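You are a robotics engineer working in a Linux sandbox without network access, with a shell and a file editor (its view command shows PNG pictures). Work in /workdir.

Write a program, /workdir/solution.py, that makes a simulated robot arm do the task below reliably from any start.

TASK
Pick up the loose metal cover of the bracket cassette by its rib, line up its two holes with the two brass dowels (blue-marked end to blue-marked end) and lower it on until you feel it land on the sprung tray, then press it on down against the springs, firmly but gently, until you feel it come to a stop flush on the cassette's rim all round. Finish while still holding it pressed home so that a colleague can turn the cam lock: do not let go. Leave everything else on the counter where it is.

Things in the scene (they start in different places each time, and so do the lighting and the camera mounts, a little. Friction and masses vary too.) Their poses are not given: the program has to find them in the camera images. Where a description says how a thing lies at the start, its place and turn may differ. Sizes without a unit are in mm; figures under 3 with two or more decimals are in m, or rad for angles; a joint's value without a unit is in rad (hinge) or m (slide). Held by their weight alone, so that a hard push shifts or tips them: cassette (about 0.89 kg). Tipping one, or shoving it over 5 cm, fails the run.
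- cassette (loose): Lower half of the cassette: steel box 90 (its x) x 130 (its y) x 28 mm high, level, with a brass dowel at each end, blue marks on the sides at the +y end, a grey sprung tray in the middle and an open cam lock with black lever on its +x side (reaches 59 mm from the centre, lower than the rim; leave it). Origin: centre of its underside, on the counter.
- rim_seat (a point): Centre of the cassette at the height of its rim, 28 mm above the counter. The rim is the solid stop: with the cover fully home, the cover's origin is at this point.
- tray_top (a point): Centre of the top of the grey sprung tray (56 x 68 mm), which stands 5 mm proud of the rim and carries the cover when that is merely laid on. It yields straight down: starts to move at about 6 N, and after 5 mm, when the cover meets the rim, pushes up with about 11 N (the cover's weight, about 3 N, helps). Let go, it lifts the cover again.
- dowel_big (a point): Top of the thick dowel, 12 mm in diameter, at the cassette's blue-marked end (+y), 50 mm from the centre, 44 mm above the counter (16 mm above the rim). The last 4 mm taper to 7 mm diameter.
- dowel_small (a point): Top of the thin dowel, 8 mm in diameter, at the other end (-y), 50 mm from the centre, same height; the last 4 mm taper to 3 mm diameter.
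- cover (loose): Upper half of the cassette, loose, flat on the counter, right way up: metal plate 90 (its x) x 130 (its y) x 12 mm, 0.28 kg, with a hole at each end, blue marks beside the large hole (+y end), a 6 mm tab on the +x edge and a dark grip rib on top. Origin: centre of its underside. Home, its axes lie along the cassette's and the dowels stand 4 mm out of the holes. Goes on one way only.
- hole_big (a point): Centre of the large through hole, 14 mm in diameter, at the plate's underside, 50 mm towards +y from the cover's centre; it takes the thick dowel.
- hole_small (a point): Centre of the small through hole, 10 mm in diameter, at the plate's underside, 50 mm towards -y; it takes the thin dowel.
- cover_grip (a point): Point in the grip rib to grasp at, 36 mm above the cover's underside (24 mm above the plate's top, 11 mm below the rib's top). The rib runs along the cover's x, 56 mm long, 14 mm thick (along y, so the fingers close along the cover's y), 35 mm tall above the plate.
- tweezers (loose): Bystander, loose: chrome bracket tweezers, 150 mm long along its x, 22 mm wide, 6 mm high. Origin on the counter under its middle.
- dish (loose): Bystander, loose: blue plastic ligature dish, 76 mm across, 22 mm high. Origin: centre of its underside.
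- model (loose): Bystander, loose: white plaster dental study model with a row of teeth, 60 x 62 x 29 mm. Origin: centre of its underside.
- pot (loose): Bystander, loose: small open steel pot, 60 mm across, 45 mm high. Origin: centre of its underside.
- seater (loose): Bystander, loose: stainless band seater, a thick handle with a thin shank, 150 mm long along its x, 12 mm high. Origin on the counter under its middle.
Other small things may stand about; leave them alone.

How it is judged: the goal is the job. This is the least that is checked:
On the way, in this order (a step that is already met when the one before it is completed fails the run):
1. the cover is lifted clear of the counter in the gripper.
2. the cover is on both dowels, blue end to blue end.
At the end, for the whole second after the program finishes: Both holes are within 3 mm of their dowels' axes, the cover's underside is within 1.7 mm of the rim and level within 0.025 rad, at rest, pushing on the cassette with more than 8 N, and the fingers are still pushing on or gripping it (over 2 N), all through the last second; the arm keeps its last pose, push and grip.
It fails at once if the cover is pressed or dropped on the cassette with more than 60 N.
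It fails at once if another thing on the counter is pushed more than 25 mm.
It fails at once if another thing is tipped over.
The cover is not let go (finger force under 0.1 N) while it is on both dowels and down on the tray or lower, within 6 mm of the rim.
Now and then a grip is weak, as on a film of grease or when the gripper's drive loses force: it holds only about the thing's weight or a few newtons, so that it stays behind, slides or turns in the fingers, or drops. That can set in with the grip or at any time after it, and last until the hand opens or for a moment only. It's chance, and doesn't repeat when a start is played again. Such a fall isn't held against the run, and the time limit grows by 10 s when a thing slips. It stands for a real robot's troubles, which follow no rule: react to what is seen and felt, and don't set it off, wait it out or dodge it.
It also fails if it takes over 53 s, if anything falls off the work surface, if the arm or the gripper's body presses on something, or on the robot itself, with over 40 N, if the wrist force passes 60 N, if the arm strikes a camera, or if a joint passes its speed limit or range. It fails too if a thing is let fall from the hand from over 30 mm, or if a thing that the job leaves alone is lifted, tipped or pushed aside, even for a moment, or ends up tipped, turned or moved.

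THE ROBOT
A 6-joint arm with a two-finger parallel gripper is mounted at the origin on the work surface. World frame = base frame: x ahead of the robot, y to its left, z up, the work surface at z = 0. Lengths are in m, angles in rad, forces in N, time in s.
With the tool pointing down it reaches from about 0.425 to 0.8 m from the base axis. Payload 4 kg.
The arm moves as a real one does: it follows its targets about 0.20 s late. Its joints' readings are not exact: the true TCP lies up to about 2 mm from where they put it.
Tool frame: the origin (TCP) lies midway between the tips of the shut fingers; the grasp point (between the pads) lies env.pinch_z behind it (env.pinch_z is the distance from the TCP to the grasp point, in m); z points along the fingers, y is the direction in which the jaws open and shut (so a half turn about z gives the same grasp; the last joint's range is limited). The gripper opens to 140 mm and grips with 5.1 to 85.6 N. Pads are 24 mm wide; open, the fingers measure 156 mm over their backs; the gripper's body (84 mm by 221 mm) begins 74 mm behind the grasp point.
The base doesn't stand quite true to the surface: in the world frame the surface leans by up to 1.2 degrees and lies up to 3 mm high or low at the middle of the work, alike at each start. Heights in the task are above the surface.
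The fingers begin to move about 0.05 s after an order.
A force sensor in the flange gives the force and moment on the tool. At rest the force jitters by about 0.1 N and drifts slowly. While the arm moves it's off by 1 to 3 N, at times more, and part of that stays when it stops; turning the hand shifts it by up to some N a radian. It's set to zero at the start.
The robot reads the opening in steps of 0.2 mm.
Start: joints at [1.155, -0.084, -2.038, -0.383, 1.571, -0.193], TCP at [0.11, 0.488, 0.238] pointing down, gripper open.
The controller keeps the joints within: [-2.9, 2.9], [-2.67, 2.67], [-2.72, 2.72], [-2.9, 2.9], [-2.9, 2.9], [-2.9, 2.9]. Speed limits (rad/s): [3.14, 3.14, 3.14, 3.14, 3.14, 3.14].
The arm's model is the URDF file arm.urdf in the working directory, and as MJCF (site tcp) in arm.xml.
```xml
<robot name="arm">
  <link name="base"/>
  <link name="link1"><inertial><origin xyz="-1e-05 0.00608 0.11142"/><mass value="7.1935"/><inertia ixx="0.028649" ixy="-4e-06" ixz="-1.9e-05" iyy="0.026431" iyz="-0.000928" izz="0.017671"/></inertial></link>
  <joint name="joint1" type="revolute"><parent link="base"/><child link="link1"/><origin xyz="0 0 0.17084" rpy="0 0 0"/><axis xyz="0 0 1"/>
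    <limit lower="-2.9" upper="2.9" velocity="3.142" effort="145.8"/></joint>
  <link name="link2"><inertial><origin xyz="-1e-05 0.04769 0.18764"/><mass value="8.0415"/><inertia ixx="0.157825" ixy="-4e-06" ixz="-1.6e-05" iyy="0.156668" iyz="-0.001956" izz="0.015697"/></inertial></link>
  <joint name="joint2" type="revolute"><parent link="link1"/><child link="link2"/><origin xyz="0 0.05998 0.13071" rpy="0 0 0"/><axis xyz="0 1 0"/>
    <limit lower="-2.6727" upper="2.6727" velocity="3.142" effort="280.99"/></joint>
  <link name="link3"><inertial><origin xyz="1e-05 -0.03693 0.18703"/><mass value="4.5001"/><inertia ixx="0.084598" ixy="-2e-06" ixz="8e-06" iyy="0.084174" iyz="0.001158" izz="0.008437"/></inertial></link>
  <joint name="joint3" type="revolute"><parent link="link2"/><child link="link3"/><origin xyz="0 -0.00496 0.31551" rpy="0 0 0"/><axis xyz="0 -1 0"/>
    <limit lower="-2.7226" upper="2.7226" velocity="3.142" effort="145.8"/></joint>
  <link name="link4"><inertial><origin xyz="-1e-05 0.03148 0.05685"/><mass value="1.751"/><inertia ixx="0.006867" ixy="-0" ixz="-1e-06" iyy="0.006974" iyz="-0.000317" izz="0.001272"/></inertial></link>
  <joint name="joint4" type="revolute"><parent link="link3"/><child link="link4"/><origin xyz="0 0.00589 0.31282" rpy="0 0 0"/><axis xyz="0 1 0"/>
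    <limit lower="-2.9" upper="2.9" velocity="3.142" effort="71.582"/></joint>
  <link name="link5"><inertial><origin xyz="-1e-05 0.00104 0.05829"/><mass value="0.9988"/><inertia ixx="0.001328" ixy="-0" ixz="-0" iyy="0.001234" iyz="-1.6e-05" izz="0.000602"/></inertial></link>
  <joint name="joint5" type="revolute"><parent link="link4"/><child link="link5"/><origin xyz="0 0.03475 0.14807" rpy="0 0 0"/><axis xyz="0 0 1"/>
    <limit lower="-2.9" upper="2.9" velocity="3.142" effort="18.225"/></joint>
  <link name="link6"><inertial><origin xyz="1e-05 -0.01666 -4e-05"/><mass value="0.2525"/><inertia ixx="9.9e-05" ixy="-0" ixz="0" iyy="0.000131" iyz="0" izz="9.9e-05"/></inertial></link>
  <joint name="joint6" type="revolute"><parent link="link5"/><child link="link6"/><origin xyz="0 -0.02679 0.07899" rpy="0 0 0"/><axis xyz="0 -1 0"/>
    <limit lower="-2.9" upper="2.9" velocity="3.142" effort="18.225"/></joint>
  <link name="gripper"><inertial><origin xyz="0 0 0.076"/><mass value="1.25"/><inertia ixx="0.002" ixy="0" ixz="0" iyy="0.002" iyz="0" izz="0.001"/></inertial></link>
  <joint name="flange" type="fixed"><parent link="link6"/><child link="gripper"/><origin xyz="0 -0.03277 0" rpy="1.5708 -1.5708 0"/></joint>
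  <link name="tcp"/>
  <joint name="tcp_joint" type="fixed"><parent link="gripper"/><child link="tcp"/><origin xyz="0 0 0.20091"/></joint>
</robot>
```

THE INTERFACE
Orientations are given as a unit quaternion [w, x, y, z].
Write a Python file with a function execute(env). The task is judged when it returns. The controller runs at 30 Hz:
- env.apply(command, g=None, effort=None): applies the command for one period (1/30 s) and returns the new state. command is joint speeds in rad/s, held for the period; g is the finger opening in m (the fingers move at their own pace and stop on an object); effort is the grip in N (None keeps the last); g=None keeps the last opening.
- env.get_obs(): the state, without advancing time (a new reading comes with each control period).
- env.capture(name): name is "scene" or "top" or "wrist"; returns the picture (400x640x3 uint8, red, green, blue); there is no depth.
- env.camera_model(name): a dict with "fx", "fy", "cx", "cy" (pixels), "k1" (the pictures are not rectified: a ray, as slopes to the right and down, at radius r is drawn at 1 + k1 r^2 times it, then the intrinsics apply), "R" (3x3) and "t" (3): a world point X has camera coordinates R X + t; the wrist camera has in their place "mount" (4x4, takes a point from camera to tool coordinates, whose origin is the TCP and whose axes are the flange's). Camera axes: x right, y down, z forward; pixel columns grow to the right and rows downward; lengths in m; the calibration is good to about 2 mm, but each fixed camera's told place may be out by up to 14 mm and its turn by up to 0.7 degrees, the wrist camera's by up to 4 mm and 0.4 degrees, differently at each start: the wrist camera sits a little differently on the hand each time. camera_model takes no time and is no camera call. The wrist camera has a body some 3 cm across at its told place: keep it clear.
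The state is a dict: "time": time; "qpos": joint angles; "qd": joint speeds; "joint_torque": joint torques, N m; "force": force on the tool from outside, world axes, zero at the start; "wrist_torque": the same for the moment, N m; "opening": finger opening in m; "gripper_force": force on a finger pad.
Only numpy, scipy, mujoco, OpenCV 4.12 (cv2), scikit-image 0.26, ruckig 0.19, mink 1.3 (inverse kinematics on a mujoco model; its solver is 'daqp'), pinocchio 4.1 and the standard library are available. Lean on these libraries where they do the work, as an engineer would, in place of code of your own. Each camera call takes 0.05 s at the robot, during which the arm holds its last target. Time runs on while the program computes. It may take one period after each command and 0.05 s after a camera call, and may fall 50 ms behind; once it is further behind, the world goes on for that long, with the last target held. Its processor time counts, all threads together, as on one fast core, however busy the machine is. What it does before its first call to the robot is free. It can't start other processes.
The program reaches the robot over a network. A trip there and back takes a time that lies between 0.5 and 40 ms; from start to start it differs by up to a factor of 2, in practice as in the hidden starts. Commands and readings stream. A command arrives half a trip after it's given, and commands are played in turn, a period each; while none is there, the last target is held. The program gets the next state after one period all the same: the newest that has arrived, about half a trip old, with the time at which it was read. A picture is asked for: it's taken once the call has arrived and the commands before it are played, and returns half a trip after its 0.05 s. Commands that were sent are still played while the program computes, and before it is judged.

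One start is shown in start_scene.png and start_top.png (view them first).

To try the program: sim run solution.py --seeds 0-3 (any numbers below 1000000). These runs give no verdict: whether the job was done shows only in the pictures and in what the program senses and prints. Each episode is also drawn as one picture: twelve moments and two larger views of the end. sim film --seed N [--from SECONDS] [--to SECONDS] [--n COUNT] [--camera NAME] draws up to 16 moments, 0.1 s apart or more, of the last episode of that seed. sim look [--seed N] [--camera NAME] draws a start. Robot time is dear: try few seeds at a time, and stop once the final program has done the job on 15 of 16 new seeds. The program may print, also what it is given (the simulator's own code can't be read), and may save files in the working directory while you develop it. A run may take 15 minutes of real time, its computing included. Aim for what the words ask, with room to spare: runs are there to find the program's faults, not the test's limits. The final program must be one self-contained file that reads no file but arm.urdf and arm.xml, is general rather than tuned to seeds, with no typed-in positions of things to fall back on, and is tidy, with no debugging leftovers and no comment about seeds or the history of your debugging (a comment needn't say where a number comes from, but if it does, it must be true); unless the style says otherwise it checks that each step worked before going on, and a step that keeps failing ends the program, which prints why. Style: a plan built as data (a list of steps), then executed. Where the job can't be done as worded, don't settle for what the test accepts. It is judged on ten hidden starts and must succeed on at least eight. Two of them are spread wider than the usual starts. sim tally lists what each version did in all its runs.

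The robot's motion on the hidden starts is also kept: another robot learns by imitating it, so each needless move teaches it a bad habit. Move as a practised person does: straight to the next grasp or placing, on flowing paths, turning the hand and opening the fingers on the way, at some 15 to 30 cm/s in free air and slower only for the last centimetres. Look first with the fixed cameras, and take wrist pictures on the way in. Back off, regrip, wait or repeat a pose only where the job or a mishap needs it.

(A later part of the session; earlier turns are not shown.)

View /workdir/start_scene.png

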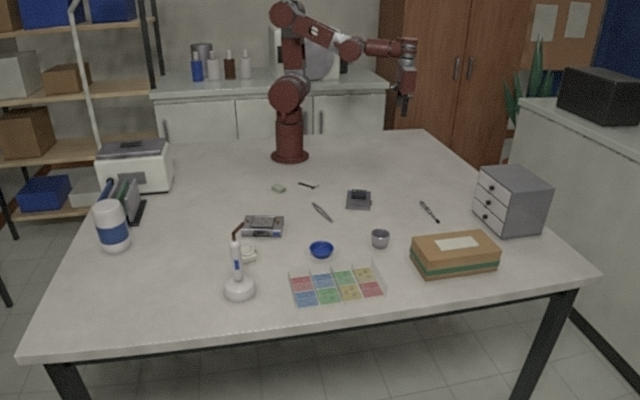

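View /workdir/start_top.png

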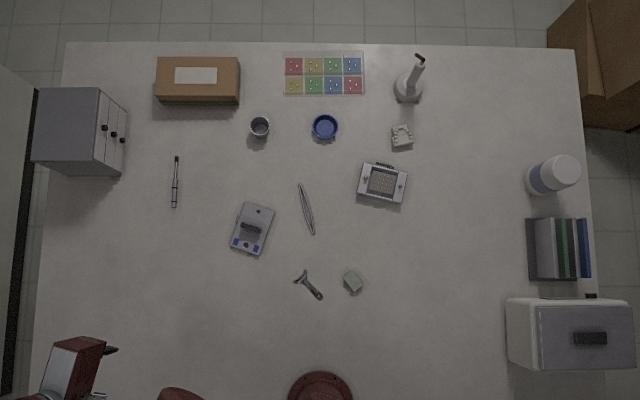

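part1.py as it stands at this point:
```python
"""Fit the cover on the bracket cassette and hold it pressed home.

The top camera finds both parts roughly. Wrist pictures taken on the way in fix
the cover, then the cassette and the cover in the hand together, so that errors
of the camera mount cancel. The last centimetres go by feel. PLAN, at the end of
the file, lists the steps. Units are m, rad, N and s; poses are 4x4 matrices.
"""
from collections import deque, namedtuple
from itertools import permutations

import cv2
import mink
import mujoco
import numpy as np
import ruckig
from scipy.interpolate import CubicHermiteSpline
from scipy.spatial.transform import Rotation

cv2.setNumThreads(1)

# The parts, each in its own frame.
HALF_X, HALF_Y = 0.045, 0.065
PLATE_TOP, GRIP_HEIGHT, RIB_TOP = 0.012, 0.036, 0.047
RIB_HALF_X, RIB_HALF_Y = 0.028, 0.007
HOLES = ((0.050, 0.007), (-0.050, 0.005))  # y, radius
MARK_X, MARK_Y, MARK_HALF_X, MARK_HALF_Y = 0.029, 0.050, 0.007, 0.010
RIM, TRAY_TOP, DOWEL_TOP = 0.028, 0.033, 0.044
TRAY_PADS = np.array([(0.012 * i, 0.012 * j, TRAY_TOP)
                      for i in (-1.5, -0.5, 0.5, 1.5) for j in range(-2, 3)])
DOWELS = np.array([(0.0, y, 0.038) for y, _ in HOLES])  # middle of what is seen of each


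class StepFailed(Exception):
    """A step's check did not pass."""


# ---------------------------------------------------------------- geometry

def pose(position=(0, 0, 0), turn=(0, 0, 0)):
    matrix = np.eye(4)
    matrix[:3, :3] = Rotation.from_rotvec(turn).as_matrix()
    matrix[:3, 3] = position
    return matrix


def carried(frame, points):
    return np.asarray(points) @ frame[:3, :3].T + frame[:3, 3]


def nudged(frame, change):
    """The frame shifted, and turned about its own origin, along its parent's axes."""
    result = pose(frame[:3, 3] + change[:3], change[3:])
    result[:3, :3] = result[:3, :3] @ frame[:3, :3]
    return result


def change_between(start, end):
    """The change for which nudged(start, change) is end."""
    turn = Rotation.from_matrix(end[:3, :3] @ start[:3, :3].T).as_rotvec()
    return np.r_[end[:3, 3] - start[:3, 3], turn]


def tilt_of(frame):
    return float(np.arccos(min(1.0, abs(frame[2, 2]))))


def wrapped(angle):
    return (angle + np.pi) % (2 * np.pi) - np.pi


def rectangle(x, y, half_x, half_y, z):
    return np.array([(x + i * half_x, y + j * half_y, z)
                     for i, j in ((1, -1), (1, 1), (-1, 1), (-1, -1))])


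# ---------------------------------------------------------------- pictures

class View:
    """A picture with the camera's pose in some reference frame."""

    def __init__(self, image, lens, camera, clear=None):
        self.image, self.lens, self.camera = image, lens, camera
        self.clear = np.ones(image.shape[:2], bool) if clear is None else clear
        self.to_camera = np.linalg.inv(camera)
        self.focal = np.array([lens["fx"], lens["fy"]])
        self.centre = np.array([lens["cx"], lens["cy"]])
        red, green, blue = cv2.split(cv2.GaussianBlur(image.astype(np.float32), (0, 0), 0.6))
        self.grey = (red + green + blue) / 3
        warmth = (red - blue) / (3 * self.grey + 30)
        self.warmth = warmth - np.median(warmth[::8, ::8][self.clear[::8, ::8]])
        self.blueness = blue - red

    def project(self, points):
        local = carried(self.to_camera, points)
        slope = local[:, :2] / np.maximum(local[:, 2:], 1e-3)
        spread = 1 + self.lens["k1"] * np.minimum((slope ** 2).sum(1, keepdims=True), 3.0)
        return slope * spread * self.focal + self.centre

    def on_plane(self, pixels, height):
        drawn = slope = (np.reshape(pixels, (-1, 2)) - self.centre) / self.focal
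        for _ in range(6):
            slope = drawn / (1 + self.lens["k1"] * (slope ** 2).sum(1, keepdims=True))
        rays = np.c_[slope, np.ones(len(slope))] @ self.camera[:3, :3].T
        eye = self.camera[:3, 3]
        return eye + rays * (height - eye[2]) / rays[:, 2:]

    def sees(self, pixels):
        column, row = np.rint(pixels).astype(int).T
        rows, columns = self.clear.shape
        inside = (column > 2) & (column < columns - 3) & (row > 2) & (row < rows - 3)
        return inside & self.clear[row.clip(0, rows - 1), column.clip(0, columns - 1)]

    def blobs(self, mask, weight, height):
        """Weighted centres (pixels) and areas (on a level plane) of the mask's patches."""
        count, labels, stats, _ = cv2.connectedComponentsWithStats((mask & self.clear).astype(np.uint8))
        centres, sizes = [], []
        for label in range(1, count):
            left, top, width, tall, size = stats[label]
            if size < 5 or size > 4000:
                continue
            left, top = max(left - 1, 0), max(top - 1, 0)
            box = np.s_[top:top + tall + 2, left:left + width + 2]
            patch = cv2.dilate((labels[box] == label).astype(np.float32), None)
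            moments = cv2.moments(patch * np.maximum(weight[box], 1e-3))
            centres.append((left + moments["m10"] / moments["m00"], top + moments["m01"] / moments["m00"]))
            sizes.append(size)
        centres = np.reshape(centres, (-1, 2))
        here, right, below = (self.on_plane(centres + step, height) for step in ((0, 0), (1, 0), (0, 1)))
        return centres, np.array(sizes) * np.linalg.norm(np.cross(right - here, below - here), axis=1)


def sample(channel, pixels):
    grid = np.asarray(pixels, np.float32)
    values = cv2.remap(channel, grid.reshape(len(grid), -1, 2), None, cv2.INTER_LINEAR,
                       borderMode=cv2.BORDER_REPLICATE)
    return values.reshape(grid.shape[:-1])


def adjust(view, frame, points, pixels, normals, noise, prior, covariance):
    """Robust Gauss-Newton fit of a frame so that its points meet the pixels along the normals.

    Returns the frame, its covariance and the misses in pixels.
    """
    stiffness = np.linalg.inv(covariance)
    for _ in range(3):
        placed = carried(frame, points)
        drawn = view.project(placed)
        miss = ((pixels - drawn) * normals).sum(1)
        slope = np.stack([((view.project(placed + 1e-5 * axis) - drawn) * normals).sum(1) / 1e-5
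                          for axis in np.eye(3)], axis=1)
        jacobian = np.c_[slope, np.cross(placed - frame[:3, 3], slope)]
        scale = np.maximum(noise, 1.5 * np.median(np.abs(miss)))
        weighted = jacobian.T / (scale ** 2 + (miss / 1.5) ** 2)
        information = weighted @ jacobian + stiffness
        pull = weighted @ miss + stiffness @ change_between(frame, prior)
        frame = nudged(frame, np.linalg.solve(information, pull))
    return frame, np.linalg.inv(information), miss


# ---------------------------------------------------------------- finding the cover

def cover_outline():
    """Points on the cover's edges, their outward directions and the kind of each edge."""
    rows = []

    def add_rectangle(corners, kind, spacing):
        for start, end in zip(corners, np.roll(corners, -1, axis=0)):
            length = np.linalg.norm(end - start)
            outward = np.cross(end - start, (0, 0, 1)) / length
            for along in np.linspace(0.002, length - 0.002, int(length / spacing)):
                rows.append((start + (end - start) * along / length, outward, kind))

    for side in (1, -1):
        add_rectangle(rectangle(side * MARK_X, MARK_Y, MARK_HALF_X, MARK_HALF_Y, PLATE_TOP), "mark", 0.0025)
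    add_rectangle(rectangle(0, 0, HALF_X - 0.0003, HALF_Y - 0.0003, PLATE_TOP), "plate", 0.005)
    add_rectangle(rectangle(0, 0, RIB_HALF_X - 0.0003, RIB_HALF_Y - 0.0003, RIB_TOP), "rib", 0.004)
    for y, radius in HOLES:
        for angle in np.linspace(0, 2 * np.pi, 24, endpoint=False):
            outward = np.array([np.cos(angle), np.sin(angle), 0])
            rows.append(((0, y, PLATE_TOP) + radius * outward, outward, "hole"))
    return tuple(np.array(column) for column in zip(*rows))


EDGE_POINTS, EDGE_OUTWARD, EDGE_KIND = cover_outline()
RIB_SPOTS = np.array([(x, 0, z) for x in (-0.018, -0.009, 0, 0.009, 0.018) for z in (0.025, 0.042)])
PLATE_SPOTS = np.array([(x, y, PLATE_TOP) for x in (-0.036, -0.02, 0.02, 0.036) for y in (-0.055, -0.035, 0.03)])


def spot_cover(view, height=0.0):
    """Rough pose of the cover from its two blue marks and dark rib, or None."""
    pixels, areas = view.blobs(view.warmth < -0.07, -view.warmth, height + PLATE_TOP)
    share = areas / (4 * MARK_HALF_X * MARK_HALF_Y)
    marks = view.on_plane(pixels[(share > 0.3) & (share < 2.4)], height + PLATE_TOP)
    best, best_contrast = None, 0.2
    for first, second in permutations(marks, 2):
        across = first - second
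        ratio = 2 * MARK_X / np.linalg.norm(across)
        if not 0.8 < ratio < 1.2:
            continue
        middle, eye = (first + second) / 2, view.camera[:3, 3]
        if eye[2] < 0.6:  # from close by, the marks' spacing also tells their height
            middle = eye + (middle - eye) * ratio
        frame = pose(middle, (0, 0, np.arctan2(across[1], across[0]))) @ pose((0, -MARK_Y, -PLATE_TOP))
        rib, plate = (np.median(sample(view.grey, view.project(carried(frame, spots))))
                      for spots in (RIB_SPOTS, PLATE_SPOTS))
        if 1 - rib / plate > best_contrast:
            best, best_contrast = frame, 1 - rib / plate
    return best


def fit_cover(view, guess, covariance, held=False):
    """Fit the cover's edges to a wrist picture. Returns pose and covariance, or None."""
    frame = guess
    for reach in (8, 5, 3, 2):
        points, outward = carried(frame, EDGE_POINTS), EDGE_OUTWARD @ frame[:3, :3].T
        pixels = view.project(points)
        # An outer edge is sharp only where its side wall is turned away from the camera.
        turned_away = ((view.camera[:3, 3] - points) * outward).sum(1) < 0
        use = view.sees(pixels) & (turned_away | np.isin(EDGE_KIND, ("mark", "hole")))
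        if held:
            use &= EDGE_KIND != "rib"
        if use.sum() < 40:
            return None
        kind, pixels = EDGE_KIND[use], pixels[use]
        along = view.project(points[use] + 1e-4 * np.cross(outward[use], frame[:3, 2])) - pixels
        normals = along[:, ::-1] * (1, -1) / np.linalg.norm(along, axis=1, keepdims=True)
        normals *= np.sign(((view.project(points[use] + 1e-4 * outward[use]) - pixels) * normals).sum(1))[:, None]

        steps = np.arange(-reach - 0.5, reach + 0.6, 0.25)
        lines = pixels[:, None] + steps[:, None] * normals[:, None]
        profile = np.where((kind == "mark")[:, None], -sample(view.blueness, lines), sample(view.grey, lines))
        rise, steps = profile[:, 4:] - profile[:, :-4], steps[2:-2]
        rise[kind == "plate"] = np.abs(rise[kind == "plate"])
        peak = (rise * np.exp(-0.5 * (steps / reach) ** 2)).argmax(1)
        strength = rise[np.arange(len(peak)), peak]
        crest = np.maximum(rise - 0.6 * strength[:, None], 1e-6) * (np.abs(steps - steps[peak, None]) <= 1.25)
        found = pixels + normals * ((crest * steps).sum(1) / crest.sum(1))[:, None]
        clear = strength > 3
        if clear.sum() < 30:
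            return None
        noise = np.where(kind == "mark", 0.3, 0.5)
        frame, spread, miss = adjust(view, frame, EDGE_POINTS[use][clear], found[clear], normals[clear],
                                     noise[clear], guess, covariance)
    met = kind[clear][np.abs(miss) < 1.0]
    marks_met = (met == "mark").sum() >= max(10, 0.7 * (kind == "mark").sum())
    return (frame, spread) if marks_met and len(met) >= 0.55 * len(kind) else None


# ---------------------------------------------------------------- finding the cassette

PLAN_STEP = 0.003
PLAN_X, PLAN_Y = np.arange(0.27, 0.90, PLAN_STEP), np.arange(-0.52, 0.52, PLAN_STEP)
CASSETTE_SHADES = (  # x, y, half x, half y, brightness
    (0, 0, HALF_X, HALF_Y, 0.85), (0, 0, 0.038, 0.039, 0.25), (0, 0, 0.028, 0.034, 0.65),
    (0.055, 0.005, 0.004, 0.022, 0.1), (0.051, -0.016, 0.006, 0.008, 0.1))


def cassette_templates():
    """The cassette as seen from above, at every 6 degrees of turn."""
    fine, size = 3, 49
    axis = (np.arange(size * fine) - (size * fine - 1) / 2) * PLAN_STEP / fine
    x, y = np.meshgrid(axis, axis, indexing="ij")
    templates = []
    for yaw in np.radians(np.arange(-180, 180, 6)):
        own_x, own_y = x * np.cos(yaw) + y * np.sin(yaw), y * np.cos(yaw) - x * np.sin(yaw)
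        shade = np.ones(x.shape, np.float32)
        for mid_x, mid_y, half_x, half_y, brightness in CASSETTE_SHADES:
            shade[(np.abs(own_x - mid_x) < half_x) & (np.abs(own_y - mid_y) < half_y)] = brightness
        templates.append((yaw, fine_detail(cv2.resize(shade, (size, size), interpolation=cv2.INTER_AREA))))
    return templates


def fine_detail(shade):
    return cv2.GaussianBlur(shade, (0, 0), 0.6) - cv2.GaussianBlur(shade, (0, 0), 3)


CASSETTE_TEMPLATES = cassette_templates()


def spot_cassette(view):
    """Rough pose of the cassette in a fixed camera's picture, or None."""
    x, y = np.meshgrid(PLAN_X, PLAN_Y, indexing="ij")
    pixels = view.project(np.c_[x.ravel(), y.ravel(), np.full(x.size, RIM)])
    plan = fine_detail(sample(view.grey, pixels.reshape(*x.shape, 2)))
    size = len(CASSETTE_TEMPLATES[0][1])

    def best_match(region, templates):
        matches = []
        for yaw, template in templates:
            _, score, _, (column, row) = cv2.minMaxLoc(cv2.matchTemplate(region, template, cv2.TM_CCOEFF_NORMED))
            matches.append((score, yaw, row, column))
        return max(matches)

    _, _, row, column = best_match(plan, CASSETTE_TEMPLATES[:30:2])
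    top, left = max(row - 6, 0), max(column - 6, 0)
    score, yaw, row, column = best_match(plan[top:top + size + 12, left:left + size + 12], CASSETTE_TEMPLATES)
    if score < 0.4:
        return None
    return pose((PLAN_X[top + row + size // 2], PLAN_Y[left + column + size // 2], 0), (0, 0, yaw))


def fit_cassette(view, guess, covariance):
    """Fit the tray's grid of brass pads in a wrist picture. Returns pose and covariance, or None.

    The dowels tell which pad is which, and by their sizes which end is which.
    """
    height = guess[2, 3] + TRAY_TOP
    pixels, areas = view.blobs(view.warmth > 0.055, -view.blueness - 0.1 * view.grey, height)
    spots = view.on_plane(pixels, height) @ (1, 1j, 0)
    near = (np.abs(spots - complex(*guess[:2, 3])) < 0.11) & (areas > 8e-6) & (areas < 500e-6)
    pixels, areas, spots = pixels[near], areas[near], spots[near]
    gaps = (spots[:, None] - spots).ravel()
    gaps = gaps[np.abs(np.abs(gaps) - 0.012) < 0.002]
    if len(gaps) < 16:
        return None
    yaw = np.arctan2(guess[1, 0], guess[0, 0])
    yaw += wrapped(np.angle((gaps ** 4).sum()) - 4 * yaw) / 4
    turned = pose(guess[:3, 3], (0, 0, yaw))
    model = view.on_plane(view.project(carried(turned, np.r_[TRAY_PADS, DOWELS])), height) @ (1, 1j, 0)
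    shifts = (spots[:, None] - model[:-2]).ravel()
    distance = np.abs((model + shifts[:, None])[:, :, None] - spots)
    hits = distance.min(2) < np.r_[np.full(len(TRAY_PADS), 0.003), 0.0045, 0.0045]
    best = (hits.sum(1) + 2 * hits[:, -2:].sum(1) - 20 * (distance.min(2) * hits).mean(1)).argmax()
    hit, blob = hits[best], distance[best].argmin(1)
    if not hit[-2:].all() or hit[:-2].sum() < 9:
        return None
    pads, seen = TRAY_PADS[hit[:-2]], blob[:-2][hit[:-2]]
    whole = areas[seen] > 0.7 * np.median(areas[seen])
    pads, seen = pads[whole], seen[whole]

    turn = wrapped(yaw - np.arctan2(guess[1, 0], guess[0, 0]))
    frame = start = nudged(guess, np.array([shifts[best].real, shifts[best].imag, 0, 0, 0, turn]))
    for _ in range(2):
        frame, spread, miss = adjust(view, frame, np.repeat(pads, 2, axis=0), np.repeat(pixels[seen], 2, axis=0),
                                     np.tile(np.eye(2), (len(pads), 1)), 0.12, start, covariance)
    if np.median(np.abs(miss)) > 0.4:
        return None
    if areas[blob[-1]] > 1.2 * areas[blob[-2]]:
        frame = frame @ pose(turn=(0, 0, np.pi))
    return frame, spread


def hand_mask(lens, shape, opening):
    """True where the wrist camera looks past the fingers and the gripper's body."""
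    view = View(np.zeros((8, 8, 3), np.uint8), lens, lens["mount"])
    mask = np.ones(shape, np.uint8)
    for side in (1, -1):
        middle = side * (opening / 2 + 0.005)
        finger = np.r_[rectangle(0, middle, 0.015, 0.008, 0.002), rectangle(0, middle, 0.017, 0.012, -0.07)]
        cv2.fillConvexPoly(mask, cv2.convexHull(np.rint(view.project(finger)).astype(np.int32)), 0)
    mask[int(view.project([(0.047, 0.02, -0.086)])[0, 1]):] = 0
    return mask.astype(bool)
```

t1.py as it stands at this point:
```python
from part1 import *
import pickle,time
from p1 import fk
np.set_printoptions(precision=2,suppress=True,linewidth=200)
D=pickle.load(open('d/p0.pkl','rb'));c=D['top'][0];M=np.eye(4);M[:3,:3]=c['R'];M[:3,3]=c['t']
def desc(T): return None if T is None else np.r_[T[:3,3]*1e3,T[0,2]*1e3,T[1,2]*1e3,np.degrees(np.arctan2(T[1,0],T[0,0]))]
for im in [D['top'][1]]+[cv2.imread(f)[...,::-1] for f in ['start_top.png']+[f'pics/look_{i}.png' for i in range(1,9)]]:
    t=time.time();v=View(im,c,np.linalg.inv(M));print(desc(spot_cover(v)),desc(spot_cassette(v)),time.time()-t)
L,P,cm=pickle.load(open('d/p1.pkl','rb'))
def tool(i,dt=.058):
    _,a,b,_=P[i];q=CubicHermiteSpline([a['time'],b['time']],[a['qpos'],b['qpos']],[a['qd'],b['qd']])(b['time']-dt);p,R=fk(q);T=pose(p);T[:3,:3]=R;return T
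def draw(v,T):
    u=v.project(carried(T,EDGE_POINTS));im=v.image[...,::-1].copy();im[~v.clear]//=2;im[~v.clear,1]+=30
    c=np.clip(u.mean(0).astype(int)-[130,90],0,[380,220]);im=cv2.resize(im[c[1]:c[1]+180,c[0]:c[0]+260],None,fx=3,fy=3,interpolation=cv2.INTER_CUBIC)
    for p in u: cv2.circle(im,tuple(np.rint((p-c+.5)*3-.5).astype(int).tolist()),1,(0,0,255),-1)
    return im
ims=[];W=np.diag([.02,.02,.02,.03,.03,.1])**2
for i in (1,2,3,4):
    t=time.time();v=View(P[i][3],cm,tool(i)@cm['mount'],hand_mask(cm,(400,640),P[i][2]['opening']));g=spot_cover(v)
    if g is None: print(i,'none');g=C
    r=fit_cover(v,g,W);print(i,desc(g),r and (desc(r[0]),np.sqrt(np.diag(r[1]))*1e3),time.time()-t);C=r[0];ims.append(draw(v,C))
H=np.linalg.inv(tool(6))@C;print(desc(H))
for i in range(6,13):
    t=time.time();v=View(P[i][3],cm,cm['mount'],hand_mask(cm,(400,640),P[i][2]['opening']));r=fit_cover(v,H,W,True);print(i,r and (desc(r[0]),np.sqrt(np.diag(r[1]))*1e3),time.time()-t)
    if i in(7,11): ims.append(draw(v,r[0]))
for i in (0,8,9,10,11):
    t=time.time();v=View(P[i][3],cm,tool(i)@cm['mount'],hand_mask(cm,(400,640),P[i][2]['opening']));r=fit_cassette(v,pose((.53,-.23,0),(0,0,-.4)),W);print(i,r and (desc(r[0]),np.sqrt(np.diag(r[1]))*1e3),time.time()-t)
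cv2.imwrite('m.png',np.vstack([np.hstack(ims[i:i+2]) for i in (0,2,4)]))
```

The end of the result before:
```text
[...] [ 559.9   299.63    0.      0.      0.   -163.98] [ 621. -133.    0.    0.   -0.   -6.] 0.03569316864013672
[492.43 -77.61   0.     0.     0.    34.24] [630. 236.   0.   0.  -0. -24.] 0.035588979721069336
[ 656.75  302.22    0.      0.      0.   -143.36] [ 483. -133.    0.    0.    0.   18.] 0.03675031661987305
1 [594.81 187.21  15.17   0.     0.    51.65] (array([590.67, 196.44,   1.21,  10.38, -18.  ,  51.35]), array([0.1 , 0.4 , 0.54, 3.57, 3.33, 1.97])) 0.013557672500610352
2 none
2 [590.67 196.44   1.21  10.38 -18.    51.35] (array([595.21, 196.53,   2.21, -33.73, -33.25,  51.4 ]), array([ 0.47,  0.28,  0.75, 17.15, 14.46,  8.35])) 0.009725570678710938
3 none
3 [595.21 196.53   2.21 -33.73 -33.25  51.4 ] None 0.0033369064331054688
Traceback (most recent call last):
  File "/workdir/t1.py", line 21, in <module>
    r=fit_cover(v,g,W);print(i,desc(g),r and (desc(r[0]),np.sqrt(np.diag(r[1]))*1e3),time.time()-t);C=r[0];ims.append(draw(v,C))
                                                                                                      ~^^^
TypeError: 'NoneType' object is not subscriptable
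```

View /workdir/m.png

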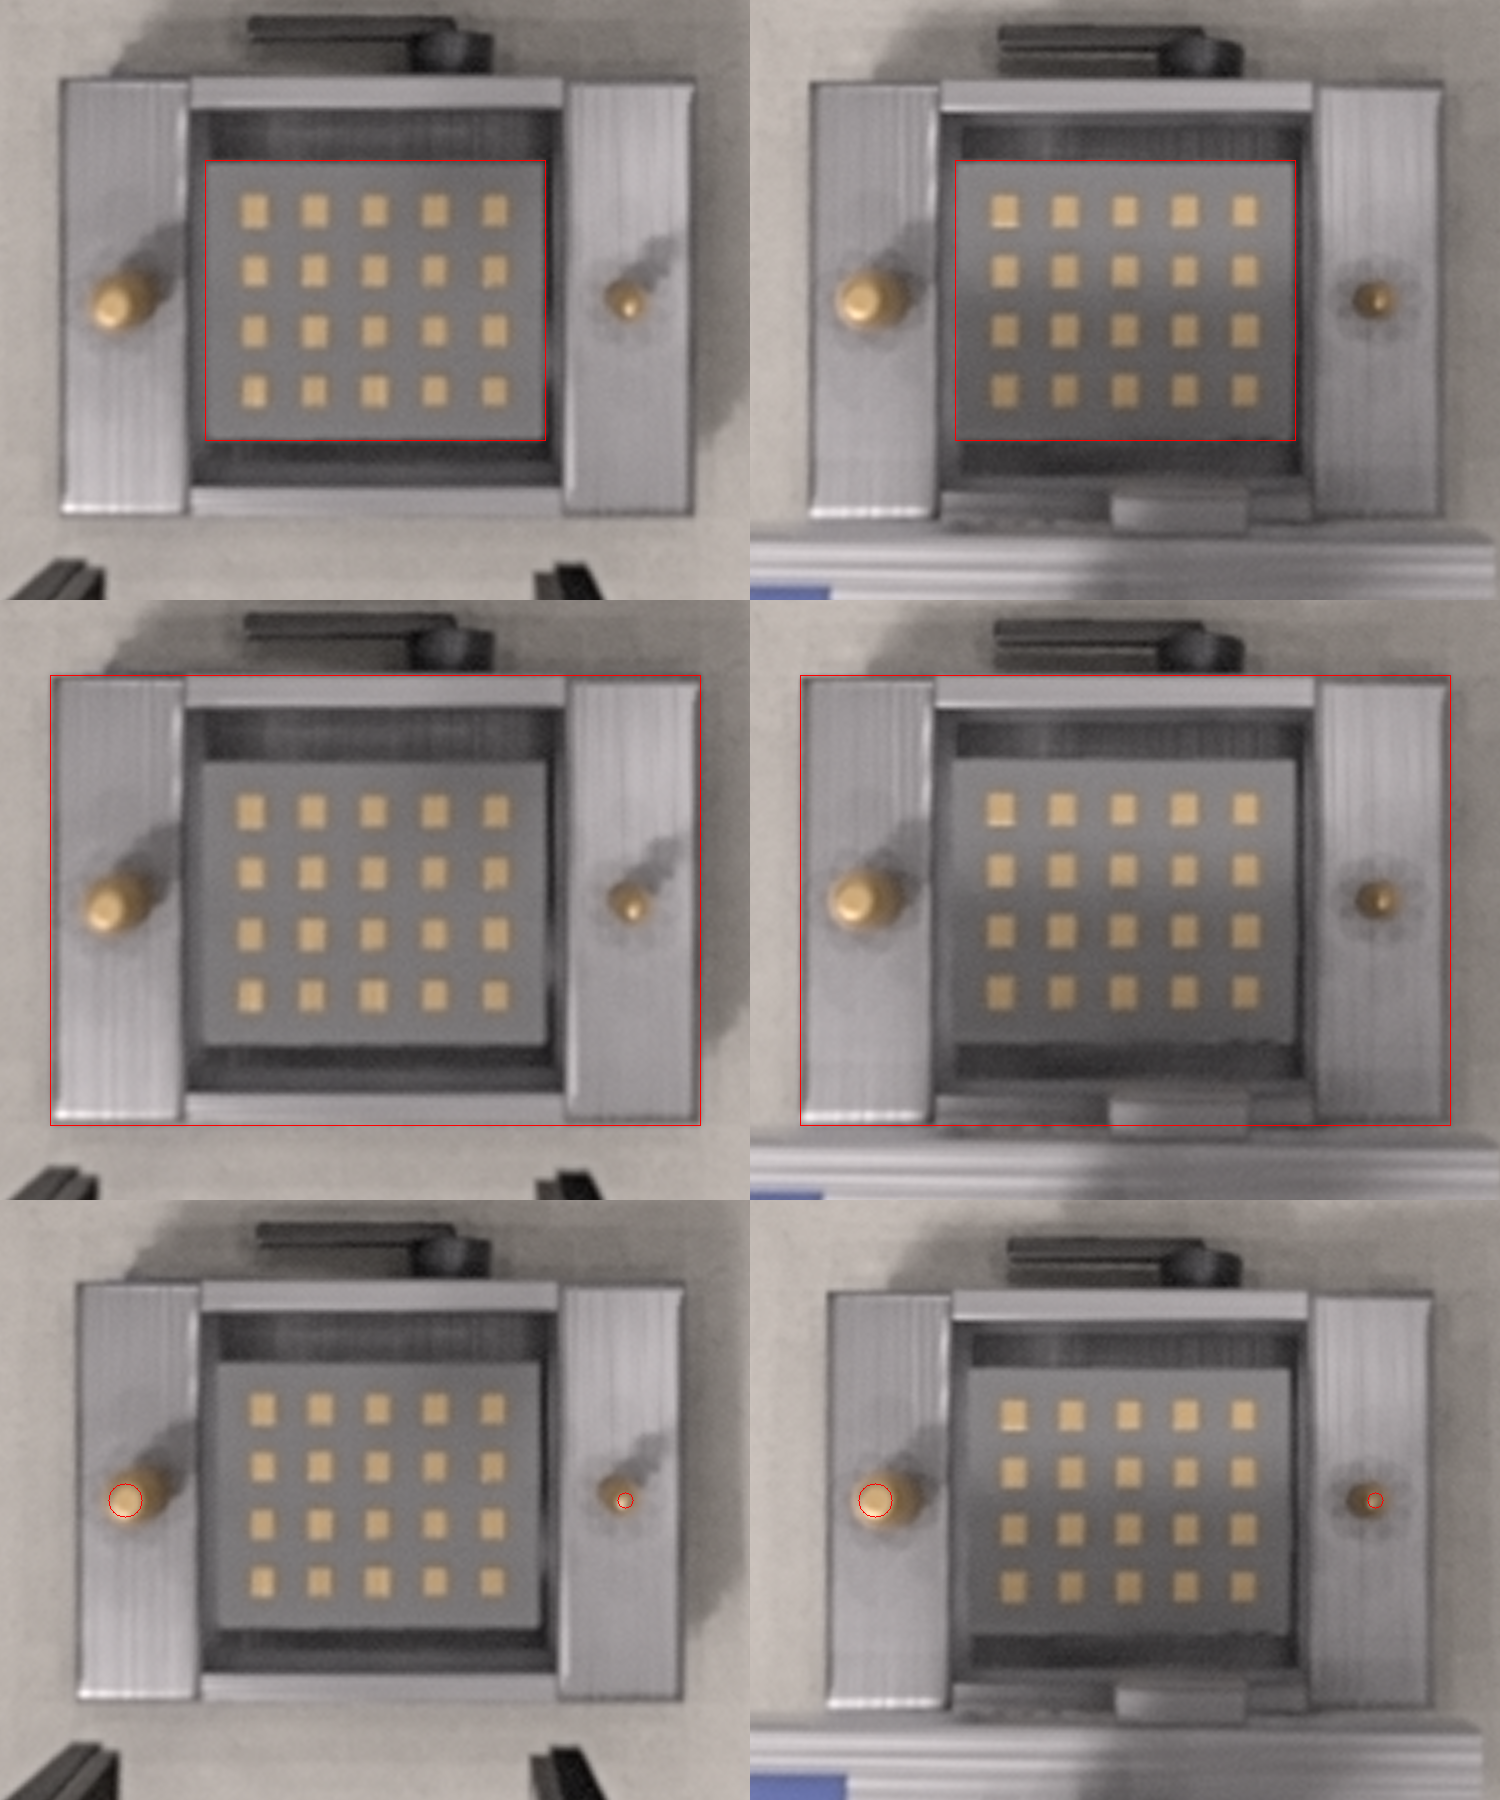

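```bash
cd /workdir; cat > t2.py <<'E'
exec(open('t1.py').read().split("for im in")[0]);s=open('t1.py').read();exec(s[s.index("L,P,cm"):s.index("ims=[]")])
import part1
from scipy.optimize import least_squares
W=np.diag([.02,.02,.02,.005,.005,.1])**2
# fit without marks
keep=part1.EDGE_KIND!='mark'
ims=[]
src=open('part1.py').read().replace("return (frame, spread) if marks_met and len(met) >= 0.55 * len(kind) else None","return frame,spread").replace("        if held:","        use&=EDGE_KIND!='mark'\n        if held:").replace("< 40","< 20").replace("< 30","< 20");ns={};exec(src,ns)
for i in (1,2,3,7):
    v=View(P[i][3],cm,tool(i)@cm['mount']);g=spot_cover(v) if i<3 else C if i<7 else tool(7)@np.linalg.inv(tool(6))@C
    g=nudged(g,np.zeros(6));v=View(P[i][3],cm,tool(i)@cm['mount'],hand_mask(cm,(400,640),P[i][2]['opening']))
    for k in range(2): g=ns['fit_cover'](v,g,W,i==7)[0]
    C=g;print(desc(C))
    gg=np.mgrid[55:-55:-1/6,75:-75:-1/6]/1e3;u=v.project(carried(C,np.c_[gg[0].ravel(),gg[1].ravel(),np.full(gg[0].size,.012)])).reshape(*gg[0].shape,2).astype(np.float32)
    b=cv2.remap(v.blueness,u,None,cv2.INTER_CUBIC)
    for sg in (1,-1):
      m=(b>np.percentile(b,99.5)/2+np.median(b)/2)&(gg[0]*sg>0)&(gg[1]>.03)
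      if m.any(): print('  ',gg[0][m].mean()*1e3,gg[1][m].mean()*1e3,gg[0][m].std()*3**.5*1e3,gg[1][m].std()*3**.5*1e3)
    im=cv2.remap(P[i][3][...,::-1].copy(),u,None,cv2.INTER_CUBIC);im[cv2.remap(v.clear.astype(np.uint8),u,None,0)==0,1]+=30
    for p in EDGE_POINTS[EDGE_KIND!='rib']*1e3: cv2.circle(im,(int((75-p[1])*6+.5),int((55-p[0])*6+.5)),1,(0,0,255),-1)
    ims.append(im)
top=np.vstack([np.hstack(ims[:2]),np.hstack(ims[2:])])
cs=[(1,253,193),(2,420,220),(3,270,193),(4,405,202),(5,253,227),(6,365,178),(7,233,180),(8,365,230)]
row=np.hstack([cv2.resize(cv2.imread(f'pics/look_{i}.png')[y-37:y+38,x-37:x+38],None,fx=6,fy=6,interpolation=cv2.INTER_CUBIC) for i,x,y in cs])
cv2.imwrite('m.png',np.vstack([top,row[:,:1800],row[:,1800:]]))
E
python t2.py
```

View /workdir/m.png

```text
[590.49 196.78   0.7   18.66 -10.65  51.6 ]
   31.03996523154313 49.635449030921734 6.621275797807623 9.232622855244522
   -29.67914755068817 49.41909624586849 5.5764363040689915 8.210159056468283
[594.63 196.01   3.23  -0.78   0.36  50.95]
   28.62913691161791 50.15564770022269 6.3640008300636675 9.224469620026182
   -31.12864025695931 50.12011063526053 6.60500669490462 9.561490116806391
Traceback (most recent call last):
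  File "/workdir/t2.py", line 12, in <module>
    for k in range(2): g=ns['fit_cover'](v,g,W,i==7)[0]
                         ~~~~~~~~~~~~~~~~~~~~~~~~~~~^^^
TypeError: 'NoneType' object is not subscriptable
```

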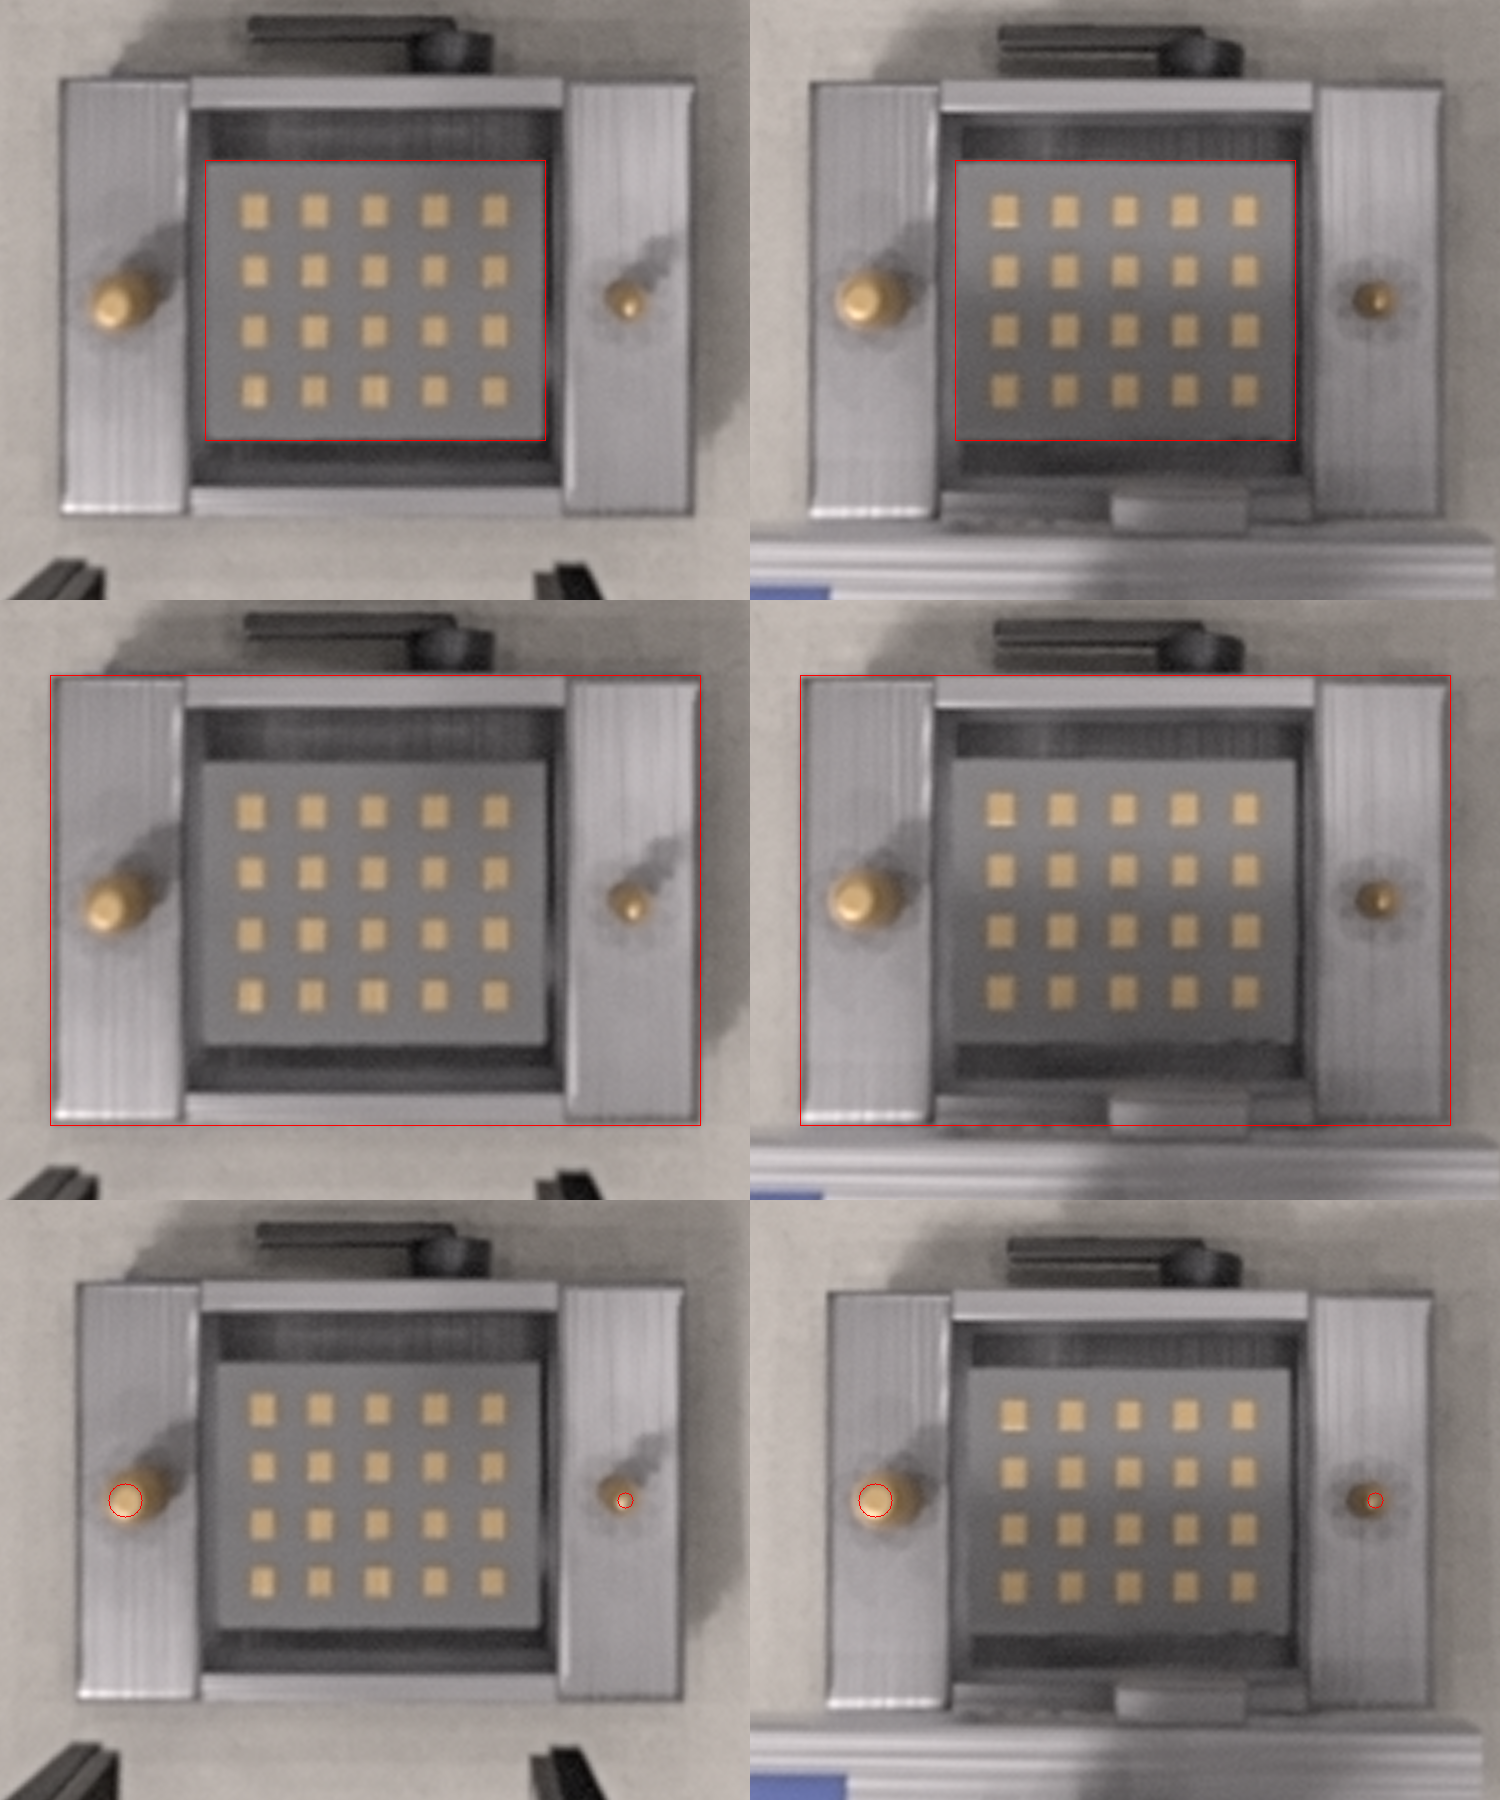

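```bash
cd /workdir; sed -i 's|    mask\[int(view.project.*|    mask[int(lens["cy"] + 0.26 * lens["fy"]):] = 0|' part1.py; rm m.png; python t2.py
```

View /workdir/m.png

```text
[590.49 196.78   0.7   18.66 -10.65  51.6 ]
   31.03996523154313 49.635449030921734 6.621275797807623 9.232622855244522
   -29.67914755068817 49.41909624586849 5.5764363040689915 8.210159056468283
[594.07 195.55   3.9   12.17   9.34  51.07]
   29.340358190520305 49.881870464721324 6.332178324919614 9.223144491207478
   -30.062226561087602 49.77958563835558 6.540449415008144 9.5326420522109
[594.33 195.7    3.8   17.31  14.69  51.13]
   29.08399009232155 49.917586129250175 6.445197618232334 9.345367165928659
   -30.06155285313376 45.662051761771124 6.427352981979863 5.583051971508467
[594.44 194.32  75.64  18.47  15.58  51.96]
   29.458216740940344 40.99626904342419 6.749548206328327 9.801714650323541
```

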